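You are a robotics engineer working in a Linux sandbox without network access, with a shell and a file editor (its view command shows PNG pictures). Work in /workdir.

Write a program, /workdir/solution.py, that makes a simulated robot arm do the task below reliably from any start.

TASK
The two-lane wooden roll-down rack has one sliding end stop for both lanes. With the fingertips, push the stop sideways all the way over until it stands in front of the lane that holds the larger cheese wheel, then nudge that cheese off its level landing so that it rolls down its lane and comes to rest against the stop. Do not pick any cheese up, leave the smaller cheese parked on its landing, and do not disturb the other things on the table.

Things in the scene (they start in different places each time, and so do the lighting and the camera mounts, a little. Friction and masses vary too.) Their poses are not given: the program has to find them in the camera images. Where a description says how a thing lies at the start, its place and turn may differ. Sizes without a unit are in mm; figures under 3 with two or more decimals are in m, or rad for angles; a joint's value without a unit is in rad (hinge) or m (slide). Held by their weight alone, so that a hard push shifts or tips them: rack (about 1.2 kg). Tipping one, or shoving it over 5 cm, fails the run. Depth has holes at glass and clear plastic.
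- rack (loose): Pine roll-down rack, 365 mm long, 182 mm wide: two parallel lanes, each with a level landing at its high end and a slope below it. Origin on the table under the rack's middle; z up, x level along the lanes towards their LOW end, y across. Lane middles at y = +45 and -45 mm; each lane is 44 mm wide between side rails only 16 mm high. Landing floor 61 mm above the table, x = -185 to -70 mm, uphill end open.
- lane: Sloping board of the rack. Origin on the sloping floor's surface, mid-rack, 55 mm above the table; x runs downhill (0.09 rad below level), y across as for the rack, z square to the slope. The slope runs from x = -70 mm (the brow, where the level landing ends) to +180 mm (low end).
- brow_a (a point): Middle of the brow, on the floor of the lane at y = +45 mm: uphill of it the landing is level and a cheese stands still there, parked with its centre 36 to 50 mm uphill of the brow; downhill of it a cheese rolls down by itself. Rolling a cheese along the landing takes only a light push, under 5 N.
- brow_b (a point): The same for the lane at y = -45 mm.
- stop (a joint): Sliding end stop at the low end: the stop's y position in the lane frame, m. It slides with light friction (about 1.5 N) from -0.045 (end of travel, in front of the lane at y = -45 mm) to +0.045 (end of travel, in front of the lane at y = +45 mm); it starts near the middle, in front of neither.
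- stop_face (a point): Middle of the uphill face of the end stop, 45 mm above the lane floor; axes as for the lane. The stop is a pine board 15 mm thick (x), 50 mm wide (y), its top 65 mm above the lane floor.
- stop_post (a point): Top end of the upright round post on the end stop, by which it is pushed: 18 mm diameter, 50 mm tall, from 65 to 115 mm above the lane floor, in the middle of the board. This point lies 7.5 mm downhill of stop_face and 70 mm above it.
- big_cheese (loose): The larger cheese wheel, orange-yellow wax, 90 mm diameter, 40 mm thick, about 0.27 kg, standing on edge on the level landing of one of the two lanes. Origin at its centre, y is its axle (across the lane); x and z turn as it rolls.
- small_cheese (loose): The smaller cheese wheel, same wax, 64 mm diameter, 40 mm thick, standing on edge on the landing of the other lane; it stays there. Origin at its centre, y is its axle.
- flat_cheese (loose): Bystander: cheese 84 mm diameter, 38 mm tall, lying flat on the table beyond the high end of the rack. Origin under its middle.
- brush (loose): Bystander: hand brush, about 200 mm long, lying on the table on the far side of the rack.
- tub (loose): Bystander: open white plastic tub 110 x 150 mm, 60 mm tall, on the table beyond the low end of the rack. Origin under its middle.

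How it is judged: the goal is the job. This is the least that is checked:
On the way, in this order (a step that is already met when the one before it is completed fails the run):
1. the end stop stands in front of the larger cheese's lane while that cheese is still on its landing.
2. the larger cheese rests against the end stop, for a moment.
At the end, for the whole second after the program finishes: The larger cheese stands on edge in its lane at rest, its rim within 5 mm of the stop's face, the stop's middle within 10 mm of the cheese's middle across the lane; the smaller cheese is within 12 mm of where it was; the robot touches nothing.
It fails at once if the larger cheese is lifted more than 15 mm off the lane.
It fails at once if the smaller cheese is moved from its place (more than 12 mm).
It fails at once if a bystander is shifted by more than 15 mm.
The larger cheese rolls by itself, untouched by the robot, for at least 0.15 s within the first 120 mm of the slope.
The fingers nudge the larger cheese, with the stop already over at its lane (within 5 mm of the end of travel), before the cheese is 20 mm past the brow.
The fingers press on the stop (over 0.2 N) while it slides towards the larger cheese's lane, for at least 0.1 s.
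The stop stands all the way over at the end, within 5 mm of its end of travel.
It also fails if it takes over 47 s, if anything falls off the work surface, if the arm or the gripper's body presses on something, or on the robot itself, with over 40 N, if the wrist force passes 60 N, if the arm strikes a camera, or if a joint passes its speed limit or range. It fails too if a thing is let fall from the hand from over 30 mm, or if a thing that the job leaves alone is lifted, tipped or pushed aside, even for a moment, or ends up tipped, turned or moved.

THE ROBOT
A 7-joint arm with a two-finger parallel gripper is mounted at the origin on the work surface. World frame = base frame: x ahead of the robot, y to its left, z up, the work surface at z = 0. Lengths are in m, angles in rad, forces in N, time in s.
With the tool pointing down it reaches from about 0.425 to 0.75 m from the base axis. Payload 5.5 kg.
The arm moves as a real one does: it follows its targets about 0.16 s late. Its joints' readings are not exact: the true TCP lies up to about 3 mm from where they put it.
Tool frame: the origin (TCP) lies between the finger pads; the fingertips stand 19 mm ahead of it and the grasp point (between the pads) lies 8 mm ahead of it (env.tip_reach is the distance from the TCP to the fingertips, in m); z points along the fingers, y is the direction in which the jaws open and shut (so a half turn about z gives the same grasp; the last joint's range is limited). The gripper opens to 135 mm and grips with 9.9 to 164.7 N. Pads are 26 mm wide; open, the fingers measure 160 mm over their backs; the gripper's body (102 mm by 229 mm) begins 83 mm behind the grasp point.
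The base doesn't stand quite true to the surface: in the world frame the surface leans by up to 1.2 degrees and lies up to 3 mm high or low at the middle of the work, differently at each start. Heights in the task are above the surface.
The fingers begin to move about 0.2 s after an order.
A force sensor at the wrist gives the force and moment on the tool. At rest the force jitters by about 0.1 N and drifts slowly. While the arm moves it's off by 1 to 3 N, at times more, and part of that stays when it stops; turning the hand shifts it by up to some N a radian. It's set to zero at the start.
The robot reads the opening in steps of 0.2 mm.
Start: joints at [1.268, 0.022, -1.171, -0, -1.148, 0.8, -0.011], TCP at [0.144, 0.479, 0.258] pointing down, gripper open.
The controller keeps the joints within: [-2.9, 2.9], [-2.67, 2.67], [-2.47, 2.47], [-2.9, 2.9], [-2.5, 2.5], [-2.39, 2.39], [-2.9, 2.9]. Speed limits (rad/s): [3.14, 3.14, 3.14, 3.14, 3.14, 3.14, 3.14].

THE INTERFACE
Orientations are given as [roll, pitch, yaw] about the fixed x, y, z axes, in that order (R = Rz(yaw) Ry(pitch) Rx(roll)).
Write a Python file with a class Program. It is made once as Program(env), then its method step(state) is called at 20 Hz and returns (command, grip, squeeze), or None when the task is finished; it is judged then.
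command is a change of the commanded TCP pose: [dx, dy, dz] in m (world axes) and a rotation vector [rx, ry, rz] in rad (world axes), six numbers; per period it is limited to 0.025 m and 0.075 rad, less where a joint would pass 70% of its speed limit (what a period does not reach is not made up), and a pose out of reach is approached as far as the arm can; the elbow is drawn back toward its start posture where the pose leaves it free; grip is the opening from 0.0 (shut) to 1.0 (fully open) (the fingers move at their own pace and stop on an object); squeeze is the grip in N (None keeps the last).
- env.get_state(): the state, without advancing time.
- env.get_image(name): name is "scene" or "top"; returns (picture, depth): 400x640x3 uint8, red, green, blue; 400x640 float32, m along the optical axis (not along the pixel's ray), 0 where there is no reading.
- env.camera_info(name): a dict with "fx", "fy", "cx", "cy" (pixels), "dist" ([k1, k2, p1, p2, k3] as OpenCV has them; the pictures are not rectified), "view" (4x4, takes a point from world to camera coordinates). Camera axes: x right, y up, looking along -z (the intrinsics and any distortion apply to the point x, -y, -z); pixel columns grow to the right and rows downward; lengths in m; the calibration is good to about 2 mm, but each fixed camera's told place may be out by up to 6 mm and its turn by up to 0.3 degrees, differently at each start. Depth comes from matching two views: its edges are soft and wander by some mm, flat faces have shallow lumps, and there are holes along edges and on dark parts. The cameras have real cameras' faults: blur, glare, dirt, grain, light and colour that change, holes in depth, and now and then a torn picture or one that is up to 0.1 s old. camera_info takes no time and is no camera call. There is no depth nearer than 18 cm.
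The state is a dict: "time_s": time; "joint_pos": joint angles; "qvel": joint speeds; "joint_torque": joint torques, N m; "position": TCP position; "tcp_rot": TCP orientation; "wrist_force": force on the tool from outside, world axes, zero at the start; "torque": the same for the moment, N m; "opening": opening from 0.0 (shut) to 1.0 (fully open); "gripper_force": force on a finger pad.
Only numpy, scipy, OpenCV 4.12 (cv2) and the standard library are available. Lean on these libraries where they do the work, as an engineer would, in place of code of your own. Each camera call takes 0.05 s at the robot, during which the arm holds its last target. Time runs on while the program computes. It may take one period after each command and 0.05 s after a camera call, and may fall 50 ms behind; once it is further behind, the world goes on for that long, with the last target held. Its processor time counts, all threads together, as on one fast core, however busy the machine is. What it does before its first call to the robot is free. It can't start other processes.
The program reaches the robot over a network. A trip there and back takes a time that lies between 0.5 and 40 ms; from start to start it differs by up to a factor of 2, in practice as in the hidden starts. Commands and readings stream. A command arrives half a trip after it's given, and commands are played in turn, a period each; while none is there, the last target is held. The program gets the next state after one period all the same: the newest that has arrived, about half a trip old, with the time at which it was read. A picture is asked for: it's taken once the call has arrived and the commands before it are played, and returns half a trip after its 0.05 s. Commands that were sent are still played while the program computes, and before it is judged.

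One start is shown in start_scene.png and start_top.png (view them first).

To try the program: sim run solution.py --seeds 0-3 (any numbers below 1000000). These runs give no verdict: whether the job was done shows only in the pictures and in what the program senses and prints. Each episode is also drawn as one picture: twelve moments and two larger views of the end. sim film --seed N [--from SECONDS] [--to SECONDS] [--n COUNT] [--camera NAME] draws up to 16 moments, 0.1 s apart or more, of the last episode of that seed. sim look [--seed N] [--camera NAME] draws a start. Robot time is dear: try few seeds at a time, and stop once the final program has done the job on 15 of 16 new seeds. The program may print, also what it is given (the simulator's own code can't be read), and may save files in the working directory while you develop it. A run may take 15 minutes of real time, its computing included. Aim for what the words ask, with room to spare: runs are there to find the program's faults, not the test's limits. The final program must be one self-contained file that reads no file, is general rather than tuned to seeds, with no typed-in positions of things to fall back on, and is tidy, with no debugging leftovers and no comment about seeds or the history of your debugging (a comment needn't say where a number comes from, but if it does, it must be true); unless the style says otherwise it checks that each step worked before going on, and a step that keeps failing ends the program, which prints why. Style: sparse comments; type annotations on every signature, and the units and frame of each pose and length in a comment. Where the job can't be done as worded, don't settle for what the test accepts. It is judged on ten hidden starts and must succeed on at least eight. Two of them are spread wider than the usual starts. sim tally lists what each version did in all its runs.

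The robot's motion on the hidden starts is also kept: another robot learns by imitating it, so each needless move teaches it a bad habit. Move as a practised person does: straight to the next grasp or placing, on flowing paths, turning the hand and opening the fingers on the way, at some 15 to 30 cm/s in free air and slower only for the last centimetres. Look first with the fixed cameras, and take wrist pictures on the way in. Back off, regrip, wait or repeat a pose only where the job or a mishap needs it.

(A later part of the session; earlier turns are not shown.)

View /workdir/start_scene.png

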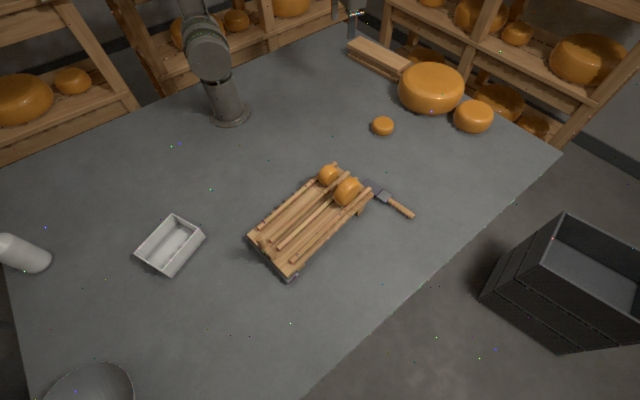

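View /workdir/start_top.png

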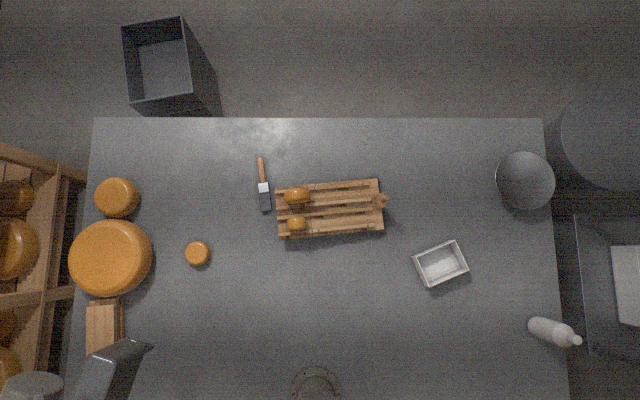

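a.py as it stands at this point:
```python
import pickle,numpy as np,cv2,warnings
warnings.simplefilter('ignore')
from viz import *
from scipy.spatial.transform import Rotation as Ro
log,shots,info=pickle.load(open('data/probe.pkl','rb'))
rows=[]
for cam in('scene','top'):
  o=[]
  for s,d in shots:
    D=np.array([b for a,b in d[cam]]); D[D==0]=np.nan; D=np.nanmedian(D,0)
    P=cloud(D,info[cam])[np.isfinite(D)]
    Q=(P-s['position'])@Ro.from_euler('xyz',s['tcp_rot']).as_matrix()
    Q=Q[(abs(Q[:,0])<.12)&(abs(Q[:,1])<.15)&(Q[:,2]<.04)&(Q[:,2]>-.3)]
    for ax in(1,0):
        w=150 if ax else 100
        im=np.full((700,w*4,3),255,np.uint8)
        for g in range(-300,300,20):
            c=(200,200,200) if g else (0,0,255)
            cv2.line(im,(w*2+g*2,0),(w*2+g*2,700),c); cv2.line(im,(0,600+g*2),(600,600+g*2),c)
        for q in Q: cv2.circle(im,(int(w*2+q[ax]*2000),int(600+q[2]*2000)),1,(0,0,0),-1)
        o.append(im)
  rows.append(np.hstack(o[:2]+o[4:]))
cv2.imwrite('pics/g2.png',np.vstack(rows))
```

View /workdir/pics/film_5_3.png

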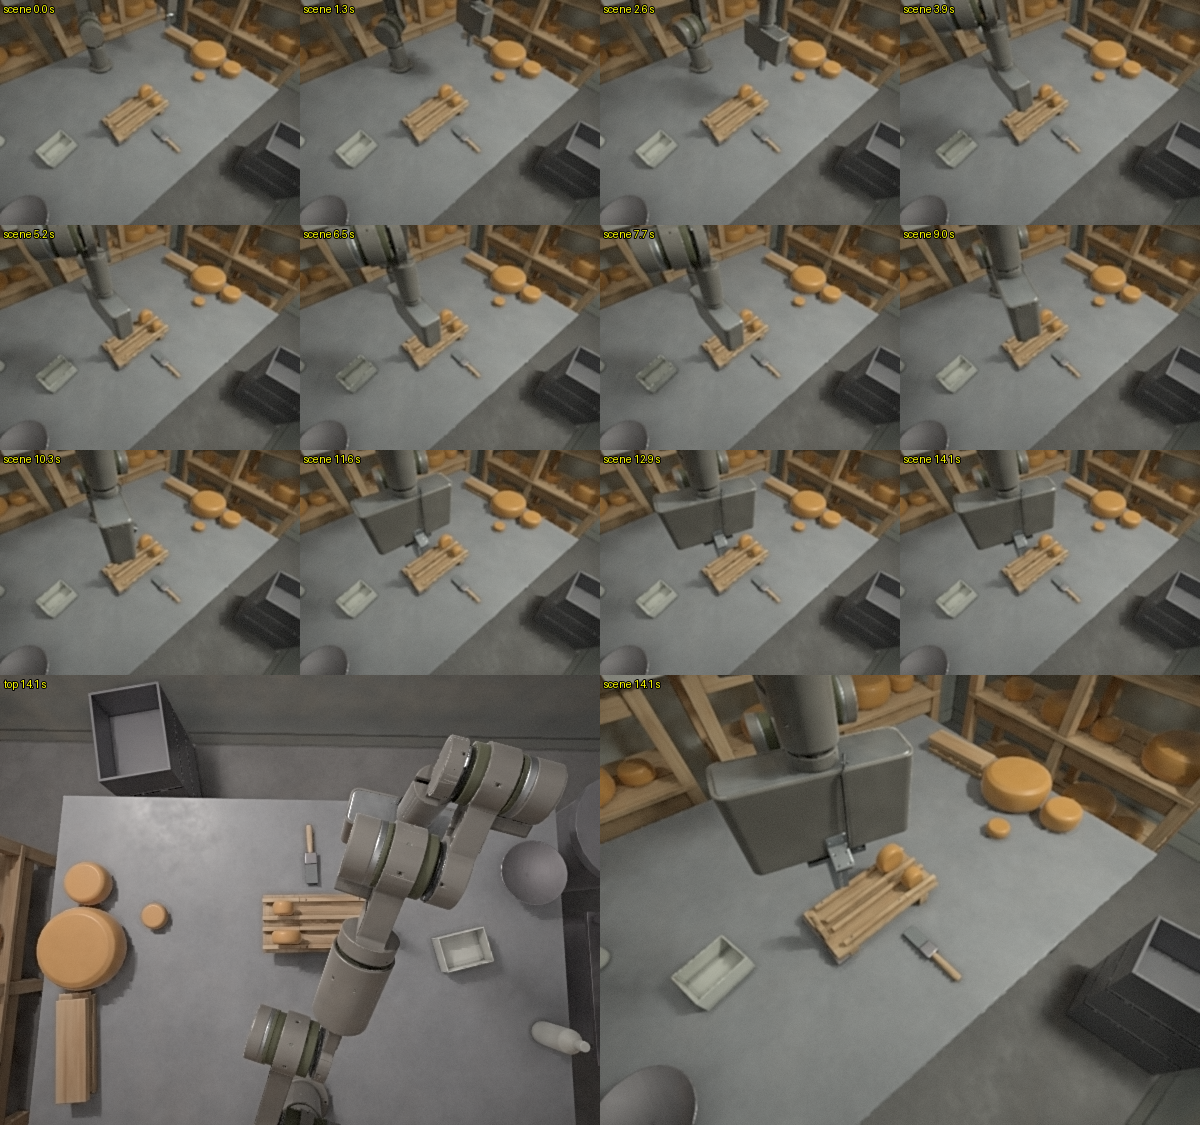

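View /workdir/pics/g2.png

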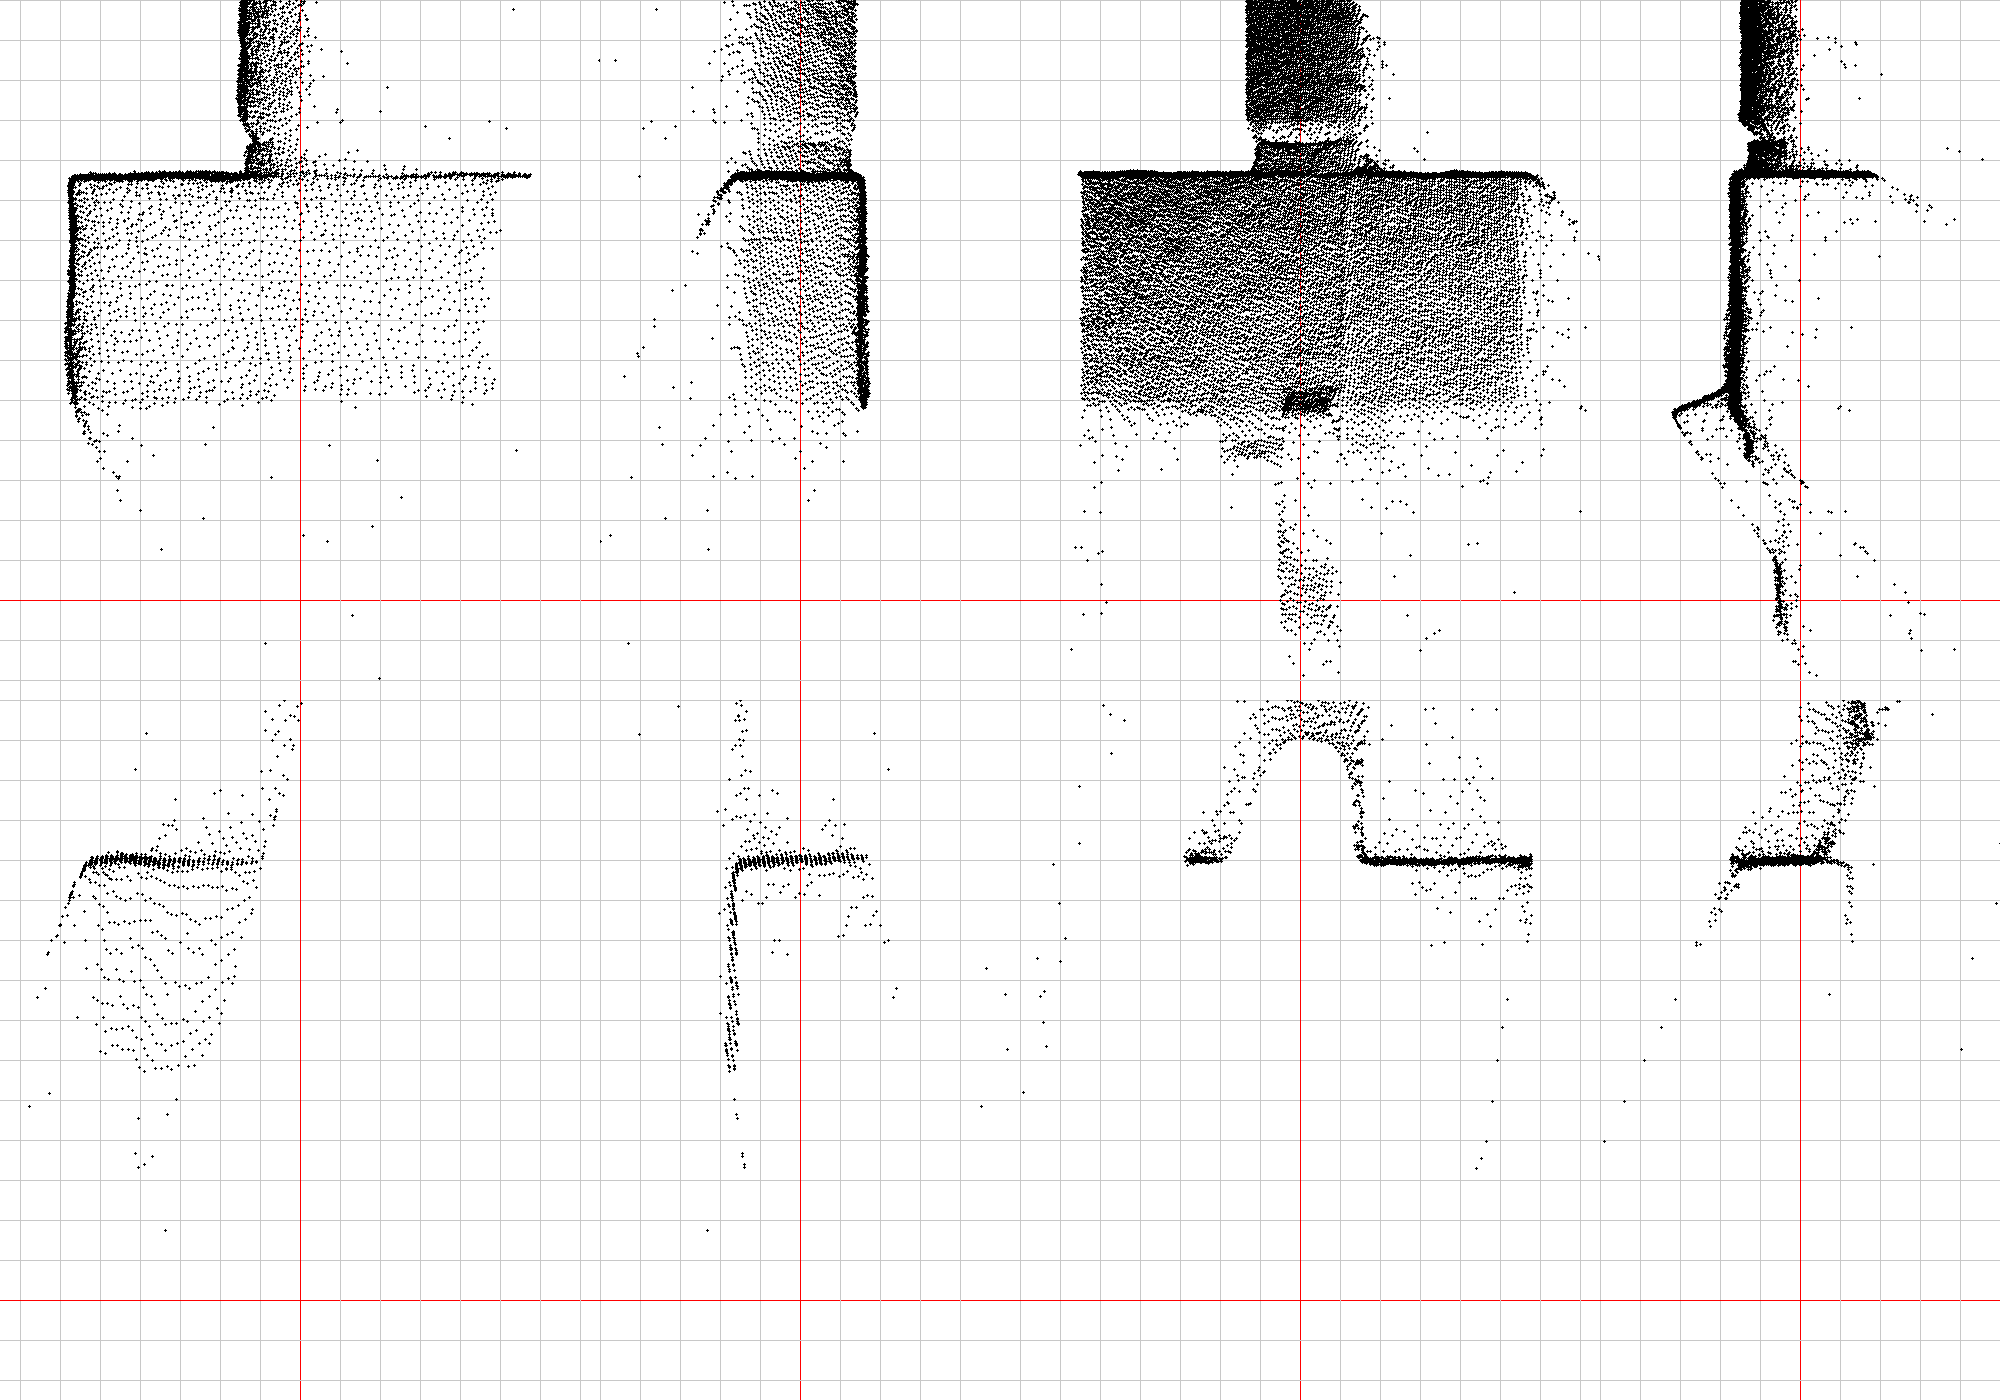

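```bash
cd /workdir; cat > solution.py <<'E'
"""Slide the rack's end stop in front of the larger cheese, then nudge that cheese down its lane.

Lengths are in m, angles in rad, forces in N, times in s. Frames:
  world: the robot's base frame.
  table: z = 0 on the work surface as one camera sees it, x and y nearly as in the world.
  rack:  origin on the table under the rack's middle, x towards the low end, y across, z up.
A pose is a 4x4 matrix that takes points from its frame to the world.
"""
from typing import Any, Generator, Iterator, Optional, Sequence

import cv2
import numpy as np
from scipy.optimize import least_squares
from scipy.spatial.transform import Rotation
from scipy.special import ndtr

Command = tuple[np.ndarray, float, Optional[float]]
Waypoint = tuple[np.ndarray, float, float]  # place (m, world), speed towards it (m/s), corner size (m)

PERIOD = 0.05  # s
ATTEMPTS = 3

# The rack and what is on it (m, rack frame).
HIGH_END_X, BROW_X, RAIL_END_X, LOW_END_X = -0.185, -0.070, 0.145, 0.180
HALF_WIDTH = 0.091
LANDING_Z = 0.061
SLOPE = 0.09  # rad
LANE_Y = 0.045  # also the stop's end of travel
RAIL_YS, RAIL_HALF_WIDTH, RAIL_HEIGHT = (0.017, 0.073), 0.006, 0.016
POST_RADIUS, POST_TOP_Z = 0.009, 0.154
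POST_TO_FACE = 0.013  # along x, from the post's upper half to the stop's face
BIG_RADIUS, SMALL_RADIUS = 0.045, 0.032

# The hand (m). Its jaws lie along the lanes throughout.
FINGER_GAP = 0.006  # makes a broader pusher, yet is far too narrow for the post
FULL_OPENING = 0.135
PUSHER_HALF_X = 0.0125 + FINGER_GAP / 2
PUSHER_HALF_Y = 0.013
APPROACH_GAP = 0.018  # left before a contact, to cover the cameras' error

# Fingertip heights (m, rack frame).
CLEAR_Z = 0.190
POST_PUSH_Z = 0.124
NUDGE_HEIGHT = 0.028  # above the lane floor

# Speeds (m/s) and acceleration (m/s^2).
TRAVEL_SPEED, NEAR_SPEED, NUDGE_SPEED, SLIDE_SPEED, SEAT_SPEED = 0.28, 0.15, 0.07, 0.04, 0.014
ACCELERATION = 0.7


class StepFailed(Exception):
    """A step of the job could not be done; the message says why."""


def transform(pose: np.ndarray, points: np.ndarray) -> np.ndarray:
    """Apply a 4x4 pose to one point or to rows of points (m)."""
    return points @ pose[:3, :3].T + pose[:3, 3]


def planar_pose(x: float, y: float, yaw: float) -> np.ndarray:
    """Pose from a shift (m) and a turn (rad) in the parent frame's xy plane."""
    pose = np.eye(4)
    pose[:3, :3] = Rotation.from_euler("z", yaw).as_matrix()
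    pose[:2, 3] = x, y
    return pose


def floor_z(x: np.ndarray | float) -> np.ndarray:
    """Height of the lane floor at x (m, rack frame)."""
    return LANDING_Z - SLOPE * np.maximum(x - BROW_X, 0.0)


def rack_height(x: np.ndarray, y: np.ndarray, blur: float) -> np.ndarray:
    """Height of the bare rack over x, y, its edges softened by blur (all m, rack frame)."""
    rails = sum(ndtr((RAIL_HALF_WIDTH - abs(abs(y) - rail)) / blur) for rail in RAIL_YS)
    top = floor_z(x) + RAIL_HEIGHT * rails * ndtr((RAIL_END_X - x) / blur)
    return top * ndtr((HALF_WIDTH - abs(y)) / blur) * ndtr(np.minimum(x - HIGH_END_X, LOW_END_X - x) / blur)


def to_rack(points: np.ndarray, place: np.ndarray) -> np.ndarray:
    """Points (m) from the table frame to the rack frame; place is the rack's x, y, yaw on the table."""
    return transform(np.linalg.inv(planar_pose(*place)), points)


def fit_table(points: np.ndarray) -> np.ndarray:
    """Pose of the table frame, from world points (m) within the arm's reach."""
    near = points[(abs(points[:, 2]) < 0.05) & (np.hypot(points[:, 0], points[:, 1]) < 0.8)][::5]
    if len(near) < 500:
        raise StepFailed("the table is not in the depth picture")
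    design = np.c_[near[:, :2], np.ones(len(near))]
    flat = np.ones(len(near), bool)
    for tolerance in (0.02, 0.012, 0.008, 0.006, 0.006):
        plane = np.linalg.lstsq(design[flat], near[flat, 2], rcond=None)[0]
        flat = abs(design @ plane - near[:, 2]) < tolerance
    pose = np.eye(4)
    pose[:3, :3] = Rotation.from_rotvec([plane[1], -plane[0], 0.0]).as_matrix()
    pose[2, 3] = plane[2]
    return pose


def search_rack(points: np.ndarray) -> np.ndarray:
    """The rack's rough x, y (m) and yaw (rad) in the table frame, by matching a height map."""
    cell, half = 0.01, 23
    corner = points[:, :2].min(axis=0) - half * cell
    index = np.round((points[:, :2] - corner) / cell).astype(int)
    heights = np.zeros(index.max(axis=0) + half + 1, np.float32)
    heights[index[:, 0], index[:, 1]] = np.clip(points[:, 2], 0.0, LANDING_Z + RAIL_HEIGHT)
    u, v = np.mgrid[-half:half + 1, -half:half + 1] * cell
    matches = []
    for yaw in np.radians(np.arange(0, 360, 10)):
        x, y = np.cos(yaw) * u + np.sin(yaw) * v, np.cos(yaw) * v - np.sin(yaw) * u
        window = (abs(x) < LOW_END_X + 0.03) & (abs(y) < HALF_WIDTH + 0.03)
        template = rack_height(x, y, cell).astype(np.float32)
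        cost = cv2.matchTemplate(heights, template, cv2.TM_SQDIFF, mask=window.astype(np.uint8))
        lowest, _, (column, row), _ = cv2.minMaxLoc(cost)
        matches.append((lowest, *(corner + (np.array([row, column]) + half) * cell), yaw))
    return np.array(min(matches)[1:])


def refine_rack(points: np.ndarray, place: np.ndarray, blurs: Sequence[float]) -> np.ndarray:
    """Improve the rack's x, y (m) and yaw (rad) in the table frame by fitting its shape to points."""
    def misfit(trial: np.ndarray, near: np.ndarray, blur: float) -> np.ndarray:
        x, y, z = to_rack(near, trial).T
        return rack_height(x, y, blur) - z

    for blur in blurs:
        x, y, z = to_rack(points, place).T
        near = points[(abs(x) < LOW_END_X + 0.04) & (abs(y) < HALF_WIDTH + 0.03) & (z < 0.09)]
        if len(near) < 1000:
            raise StepFailed("too little of the rack is in view")
        fit = least_squares(misfit, place, args=(near, blur), loss="soft_l1", f_scale=0.004, ftol=1e-4)
        place = fit.x
    if np.median(abs(fit.fun)) > 0.008:
        raise StepFailed("nothing in view has the rack's shape")
    return place


def find_post(points: np.ndarray) -> np.ndarray:
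    """x, y of the upper half of the stop's post, from points (m, rack frame)."""
    x, y, z = points.T
    post = points[(abs(x - LOW_END_X) < 0.025) & (abs(y) < LANE_Y + 0.025) & (abs(z - POST_TOP_Z) < 0.025)]
    if len(post) < 6:
        raise StepFailed("the stop's post is not in view")
    return np.median(post[:, :2], axis=0)


def wheel_points(points: np.ndarray, lane_y: float) -> np.ndarray:
    """Those points that lie on the upper rim of the wheel in the lane at lane_y (m, rack frame)."""
    x, y, z = points.T
    height = z - floor_z(x)
    rim = points[(abs(y - lane_y) < 0.012) & (x > HIGH_END_X) & (x < RAIL_END_X + 0.005)
                 & (height > 0.04) & (height < 2 * BIG_RADIUS + 0.015)]
    if len(rim) < 20:
        raise StepFailed("no cheese is in view in one of the lanes")
    return rim


def find_big_lane(points: np.ndarray) -> float:
    """y of the lane that holds the larger cheese, from points (m, rack frame)."""
    tops = {lane: np.percentile(wheel_points(points, lane)[:, 2], 85) for lane in (-LANE_Y, LANE_Y)}
    if abs(tops[LANE_Y] - tops[-LANE_Y]) < BIG_RADIUS - SMALL_RADIUS:
        raise StepFailed("the two cheeses cannot be told apart")
    return max(tops, key=tops.get)


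def find_cheese(points: np.ndarray, lane_y: float, radius: float) -> float:
    """x of the centre of the wheel that stands in the lane at lane_y (all m, rack frame)."""
    x, _, z = wheel_points(points, lane_y).T

    def misfit(centre: np.ndarray) -> np.ndarray:
        return np.hypot(x - centre[0], z - floor_z(centre[0]) - radius) - radius

    return float(least_squares(misfit, [np.median(x)], loss="cauchy", f_scale=0.004).x[0])


class Camera:
    """A fixed depth camera. Each has its own mounting error, so each keeps its own idea of the rack."""

    def __init__(self, env: Any, name: str) -> None:
        self.env, self.name = env, name
        info = env.camera_info(name)
        matrix = np.array([[info["fx"], 0, info["cx"]], [0, info["fy"], info["cy"]], [0, 0, 1]])
        pixels = np.stack(np.meshgrid(np.arange(640.0), np.arange(400.0)), axis=-1).reshape(-1, 1, 2)
        x, y = cv2.undistortPoints(pixels, matrix, np.asarray(info["dist"], float)).reshape(-1, 2).T
        pose = np.linalg.inv(info["view"])
        self.eye = pose[:3, 3]  # m, world
        self.rays = np.c_[x, -y, -np.ones_like(x)] @ pose[:3, :3].T  # world, per m of depth
        self.table = np.eye(4)  # pose of the table frame
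        self.place = np.zeros(3)  # the rack's x, y (m) and yaw (rad), table frame

    def capture(self, frames: int) -> np.ndarray:
        """Points (m, world) on and just over the table ahead of the robot, the median of some frames."""
        depths = [self.env.get_image(self.name)[1].ravel() for _ in range(frames)]
        depth = np.median(depths, axis=0) if frames > 1 else depths[0]
        low = np.flatnonzero((depth > 0) & (abs(self.eye[2] + depth * self.rays[:, 2] - 0.08) < 0.14))
        points = self.eye + depth[low, None] * self.rays[low]
        return points[(points[:, 0] > 0.2) & (np.hypot(points[:, 0], points[:, 1]) < 0.95)]

    def to_table(self, points: np.ndarray) -> np.ndarray:
        """Points (m) from the world to the table frame."""
        return transform(np.linalg.inv(self.table), points)

    def look(self, frames: int) -> np.ndarray:
        """Fresh points (m, rack frame), allowing for a small shift of the rack."""
        points = self.to_table(self.capture(frames))
        self.place = refine_rack(points, self.place, (0.004,))
        return to_rack(points, self.place)

    def rack_pose(self) -> np.ndarray:
        """Pose of the rack frame in the world, as this camera has it."""
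        return self.table @ planar_pose(*self.place)


def plan_path(start: np.ndarray, waypoints: Sequence[Waypoint], end_speed: float) -> np.ndarray:
    """Places (m, world), one per period, along waypoints with rounded corners; end_speed in m/s."""
    corners = [start] + [place for place, _, _ in waypoints]
    t = np.linspace(0.0, 1.0, 60)[1:, None]
    pieces, limits = [start[None]], [np.zeros(1)]
    for i, (corner, speed, size) in enumerate(waypoints):
        before = pieces[-1][-1]
        after, next_speed = waypoints[i + 1][:2] if i + 1 < len(waypoints) else (corner, speed)
        enter, leave = (corner + (other - corner) * min(0.95, size / (np.linalg.norm(other - corner) + 1e-9))
                        for other in (before, after))
        pieces += [before + t * (enter - before), (1 - t) ** 2 * enter + 2 * t * (1 - t) * corner + t ** 2 * leave]
        limits += [np.full(len(t), speed), speed + t[:, 0] * (next_speed - speed)]
    path, speed = np.vstack(pieces), np.concatenate(limits)
    distinct = np.r_[True, np.linalg.norm(np.diff(path, axis=0), axis=1) > 1e-7]
    path, speed = path[distinct], speed[distinct]
    steps = np.linalg.norm(np.diff(path, axis=0), axis=1)
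    headings = np.diff(path, axis=0) / steps[:, None]
    curvature = np.linalg.norm(np.diff(headings, axis=0), axis=1) / ((steps[1:] + steps[:-1]) / 2)
    speed[1:-1] = np.minimum(speed[1:-1], np.sqrt(ACCELERATION / (curvature + 1e-9)))
    speed[-1] = end_speed
    gain = 2 * ACCELERATION * np.r_[0.0, np.cumsum(steps)]
    squared = np.minimum.accumulate(speed ** 2 - gain) + gain
    squared = np.minimum.accumulate((squared + gain)[::-1])[::-1] - gain
    speed = np.sqrt(np.maximum(squared, 0.0))
    times = np.r_[0.0, np.cumsum(2 * steps / (speed[1:] + speed[:-1]))]
    ticks = np.linspace(0.0, times[-1], int(np.ceil(times[-1] / PERIOD)) + 1)[1:]
    return np.column_stack([np.interp(ticks, times, axis) for axis in path.T])


class Program:
    def __init__(self, env: Any) -> None:
        self.env = env
        self.scene = Camera(env, "scene")
        self.cameras = (Camera(env, "top"), self.scene)
        self.state: dict[str, Any] = {}
        self.target = np.zeros(3)  # commanded TCP place (m, world)
        self.yaw = 0.0  # commanded TCP yaw (rad, world)
        self.rack = np.eye(4)  # pose of the rack frame in the world
        self.lane_y = 0.0  # the larger cheese's lane (m, rack frame)
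        self.cheese_x = 0.0  # the larger cheese's centre (m, rack frame)
        self.small_x = 0.0  # the smaller cheese's centre at the start (m, rack frame)
        self.post = np.zeros(2)  # x, y of the post (m, rack frame)
        self.commands = self.job()

    def step(self, state: dict[str, Any]) -> Optional[Command]:
        self.state = state
        return next(self.commands, None)

    def job(self) -> Iterator[Command]:
        self.target = np.array(self.state["position"], float)
        self.yaw = float(self.state["tcp_rot"][2])
        try:
            self.survey()
            yield from self.set_stop()
            yield from self.roll_cheese()
            print("Done: the larger cheese rests against the stop.")
        except StepFailed as reason:
            print(f"Giving up: {reason}.")

    # Looking

    def survey(self) -> None:
        """Find the rack, the cheeses and the post."""
        for attempt in range(1, ATTEMPTS + 1):
            try:
                clouds = []
                for camera in self.cameras:
                    points = camera.capture(3)
                    camera.table = fit_table(points)
                    clouds.append(camera.to_table(points))
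                rough = search_rack(np.vstack(clouds))
                for camera, cloud in zip(self.cameras, clouds):
                    camera.place = refine_rack(cloud, rough, (0.012, 0.004))
                points = np.vstack([to_rack(cloud, camera.place) for camera, cloud in zip(self.cameras, clouds)])
                self.lane_y = find_big_lane(points)
                self.cheese_x = find_cheese(points, self.lane_y, BIG_RADIUS)
                self.small_x = find_cheese(points, -self.lane_y, SMALL_RADIUS)
                self.post = find_post(points)
                self.merge_rack_poses()
                return
            except StepFailed:
                if attempt == ATTEMPTS:
                    raise

    def merge_rack_poses(self) -> None:
        """Average the cameras' rack poses, which halves the effect of either one's mounting error."""
        poses = np.array([camera.rack_pose() for camera in self.cameras])
        self.rack[:3, :3] = Rotation.from_matrix(poses[:, :3, :3]).mean().as_matrix()
        self.rack[:3, 3] = poses[:, :3, 3].mean(axis=0)

    def look(self) -> np.ndarray:
        """Fresh points (m, rack frame) from both cameras."""
        return np.vstack([camera.look(1) for camera in self.cameras])

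    # Moving

    def tcp_at(self, x: float, y: float, z: float) -> np.ndarray:
        """TCP place (m, world) that puts the fingertips at x, y, z (m, rack frame)."""
        return transform(self.rack, np.array([x, y, z])) + [0.0, 0.0, self.env.tip_reach]

    def tips(self, tcp: np.ndarray) -> np.ndarray:
        """Fingertip place (m, rack frame) for a TCP place (m, world)."""
        return transform(np.linalg.inv(self.rack), tcp - np.array([0.0, 0.0, self.env.tip_reach]))

    def command(self, place: np.ndarray, yaw: float) -> Command:
        """The command that takes the TCP target to place (m, world) and yaw (rad, world)."""
        change = np.r_[place - self.target, 0.0, 0.0, yaw - self.yaw]
        self.target, self.yaw = place, yaw
        return change, FINGER_GAP / FULL_OPENING, None

    def move(self, waypoints: Sequence[Waypoint], yaw: Optional[float] = None,
             end_speed: float = 0.0) -> Iterator[Command]:
        """Follow waypoints, turning to yaw (rad, world) on the way; end_speed in m/s."""
        path = plan_path(self.target, waypoints, end_speed)
        first_yaw, turn = self.yaw, 0.0 if yaw is None else yaw - self.yaw
        for place, share in zip(path, np.minimum(np.linspace(0.0, 1.25, len(path)), 1.0)):
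            yield self.command(place, first_yaw + turn * share ** 2 * (3 - 2 * share))

    def wait(self, duration: float) -> Iterator[Command]:
        for _ in range(round(duration / PERIOD)):
            yield self.command(self.target, self.yaw)

    def hand_yaw(self) -> float:
        """Yaw (rad, world) that lays the jaws along the lanes with the least turn of the wrist."""
        swing = np.arctan2(self.rack[1, 3], self.rack[0, 3]) - np.arctan2(self.target[1], self.target[0])
        carried = self.yaw + swing
        across = np.arctan2(self.rack[1, 1], self.rack[0, 1])
        return float(carried + (across - carried + np.pi / 2) % np.pi - np.pi / 2)

    # The job's steps

    def set_stop(self) -> Iterator[Command]:
        """Push the stop over; ends with the fingers behind the larger cheese."""
        side = np.sign(self.lane_y)
        for attempt in range(ATTEMPTS):
            yield from self.go_to_post(first=attempt == 0)
            yield from self.slide_stop()
            x, y, z = self.tips(self.target)
            yield from self.go_behind_cheese([(self.tcp_at(x, y - side * 0.014, z), NEAR_SPEED, 0.008),
                                              (self.tcp_at(x - 0.12, y - side * 0.014, CLEAR_Z), TRAVEL_SPEED, 0.08)])
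            self.post = find_post(self.scene.look(1))
            if abs(self.post[1] - self.lane_y) < 0.006:
                return
        raise StepFailed("the stop will not go all the way over")

    def go_to_post(self, first: bool) -> Iterator[Command]:
        """Come down beside the post and start moving towards it."""
        side = np.sign(self.lane_y)
        x = self.post[0]
        y = self.post[1] - side * (POST_RADIUS + PUSHER_HALF_Y + APPROACH_GAP)
        here = self.tips(self.target)
        above = self.tcp_at(x + 0.06 * np.sign(here[0] - x), y, CLEAR_Z)
        if first:
            middle = (self.target + above) / 2
            radius = (np.hypot(*self.target[:2]) + np.hypot(*above[:2])) / 2
            middle[:2] *= radius / np.hypot(*middle[:2])
            lead_in = (middle, TRAVEL_SPEED, 0.3)
        else:
            lead_in = (self.tcp_at(here[0], here[1], CLEAR_Z), NEAR_SPEED, 0.03)
        yield from self.move([lead_in, (above, TRAVEL_SPEED, 0.05),
                              (self.tcp_at(x, y - side * 0.006, POST_PUSH_Z), NEAR_SPEED, 0.008),
                              (self.tcp_at(x, y + side * 0.003, POST_PUSH_Z), SLIDE_SPEED, 0.0)],
                             self.hand_yaw(), SLIDE_SPEED)

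    def slide_stop(self) -> Iterator[Command]:
        """Push the post sideways until the stop is felt to meet its end of travel."""
        side = np.sign(self.lane_y)
        direction = side * self.rack[:3, 1]
        end = LANE_Y - POST_RADIUS - PUSHER_HALF_Y
        forces = []
        while True:
            forces.append(-self.state["wrist_force"] @ direction)
            ahead = side * self.tips(self.target)[1] - end
            if len(forces) > 8 and forces[-1] > np.median(forces[3:9]) + 4.5 or ahead > 0.016:
                return
            speed = SLIDE_SPEED if ahead < -0.008 else SEAT_SPEED
            yield self.command(self.target + direction * speed * PERIOD, self.yaw)

    def go_behind_cheese(self, lead_in: Sequence[Waypoint]) -> Iterator[Command]:
        """Pass over the larger cheese and come down in its lane, uphill of it."""
        x = self.cheese_x - BIG_RADIUS - PUSHER_HALF_X - APPROACH_GAP
        z = float(floor_z(x)) + NUDGE_HEIGHT
        yield from self.move([*lead_in, (self.tcp_at(x, self.lane_y, CLEAR_Z), TRAVEL_SPEED, 0.05),
                              (self.tcp_at(x, self.lane_y, z), NEAR_SPEED, 0.0)])

    def roll_cheese(self) -> Iterator[Command]:
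        """Nudge the larger cheese over the brow and see it come to rest against the stop."""
        x = max(BROW_X, self.cheese_x) + 0.012 - BIG_RADIUS - PUSHER_HALF_X
        z = float(floor_z(x)) + NUDGE_HEIGHT + 0.008
        yield from self.move([(self.tcp_at(x + 0.003, self.lane_y, z), NUDGE_SPEED, 0.006),
                              (self.tcp_at(x, self.lane_y, CLEAR_Z), NEAR_SPEED, 0.0)])
        for _ in range(6):
            yield from self.wait(0.4)
            self.cheese_x = find_cheese(self.look(), self.lane_y, BIG_RADIUS)
E
cat > wrap.txt <<'E'

import pickle as _pk, time as _t, os as _os
_P=Program
class _Env:
    def __init__(s,e): s.e=e; s.ims=[]; s.tip_reach=e.tip_reach; s.t=0
    def camera_info(s,n): return s.e.camera_info(n)
    def get_state(s): return s.e.get_state()
    def get_image(s,n):
        r=s.e.get_image(n); s.ims.append((s.t,n,r)); return r
class Program(_P):
    def __init__(s,env):
        super().__init__(_Env(env)); s.log=[]
    def step(s,st):
        s.env.t=st['time_s']
        c=super().step(st)
        g=s.commands; names=[]
        while g is not None and hasattr(g,'gi_code'): names.append(g.gi_code.co_name); g=g.gi_yieldfrom
        s.log.append(dict(st=st,target=s.target.copy(),ph='/'.join(names[1:]),rack=s.rack.copy(),post=s.post.copy(),cx=s.cheese_x,lane=s.lane_y,poses=[k.rack_pose() for k in s.cameras]))
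        if c is None:
            n=len(_os.listdir('runs')); s.env.t=-1
            for k in('top','scene'):
                for i in range(3): s.env.get_image(k)
            f=f'runs/{_t.time():.2f}.pkl'
            _pk.dump(dict(log=s.log,ims=s.env.ims,info={k:s.env.camera_info(k) for k in('top','scene')}),open(f,'wb'))
            print(f,'t',round(st['time_s'],2),'rack',s.log[0]['rack'][:3,3].round(3),round(np.degrees(np.arctan2(s.rack[1,0],s.rack[0,0])),1),'lane',s.lane_y,'post',s.log[0]['post'].round(4),s.post.round(4),'cheese',round(s.log[0]['cx'],4),round(s.cheese_x,4),'small',round(s.small_x,4))
        return c
E
mkdir -p runs
cat > off.py <<'E'
import pickle,glob,time,numpy as np,cv2
cv2.setNumThreads(1)
import solution as S
np.set_printoptions(suppress=True,precision=4)
class Env:
    tip_reach=.019
    def __init__(s,d): s.d=d; s.i={'top':0,'scene':0}
    def camera_info(s,n): return s.d[n+'_info']
    def get_image(s,n): s.i[n]+=1; return s.d[n][(s.i[n]-1)%6]
for f in sorted(glob.glob('data/cap*')):
    d=pickle.load(open(f,'rb')); p=S.Program(Env(d))
    for k in range(2):
        t=time.process_time(); p.survey(); t=time.process_time()-t
        print(round(t,3),p.rack[:3,3],p.cameras[0].place,p.scene.place,p.lane_y,round(p.cheese_x,4),round(p.small_x,4),p.post)
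    t=time.process_time(); print(S.find_post(p.scene.look(1)),time.process_time()-t)
E
OMP_NUM_THREADS=1 OPENBLAS_NUM_THREADS=1 python3 off.py
```

```text
0.511 [ 0.5451 -0.0576 -0.0051] [ 0.5472 -0.0575  4.7532] [ 0.5432 -0.0576  4.7693] -0.045 -0.1126 -0.119 [0.1765 0.0051]
0.416 [ 0.5453 -0.0577 -0.0051] [ 0.5475 -0.0578  4.7533] [ 0.5432 -0.0575  4.7639] -0.045 -0.1126 -0.1219 [0.1776 0.0053]
[0.1755 0.0068] 0.05399789700000013
0.436 [ 0.6418  0.0629 -0.0053] [0.6414 0.0692 4.9317] [0.6424 0.0567 4.9512] -0.045 -0.115 -0.116 [0.1796 0.0095]
0.394 [ 0.6421  0.0629 -0.0053] [0.6415 0.0694 4.9332] [0.6429 0.0564 4.9524] -0.045 -0.115 -0.1161 [0.1793 0.009 ]
[0.1795 0.0096] 0.03724928400000005
0.458 [ 0.5967  0.0186 -0.0019] [0.6034 0.0189 4.507 ] [0.5901 0.0183 4.5168] -0.045 -0.1189 -0.1126 [0.1752 0.0067]
0.394 [ 0.5967  0.0189 -0.0019] [0.6036 0.0196 4.5088] [0.5898 0.0182 4.5202] -0.045 -0.1198 -0.115 [0.176  0.0068]
[0.177  0.0087] 0.03503411300000003
0.31 [0.5764 0.0248 0.0036] [0.5826 0.0275 4.4591] [0.5703 0.0222 4.4799] -0.045 -0.1145 -0.1118 [ 0.176  -0.0113]
0.382 [0.5768 0.0249 0.0035] [0.5829 0.0268 4.4628] [0.5708 0.0229 4.4768] -0.045 -0.1131 -0.1133 [ 0.177  -0.0121]
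[ 0.1747 -0.013 ] 0.03734106699999984
```

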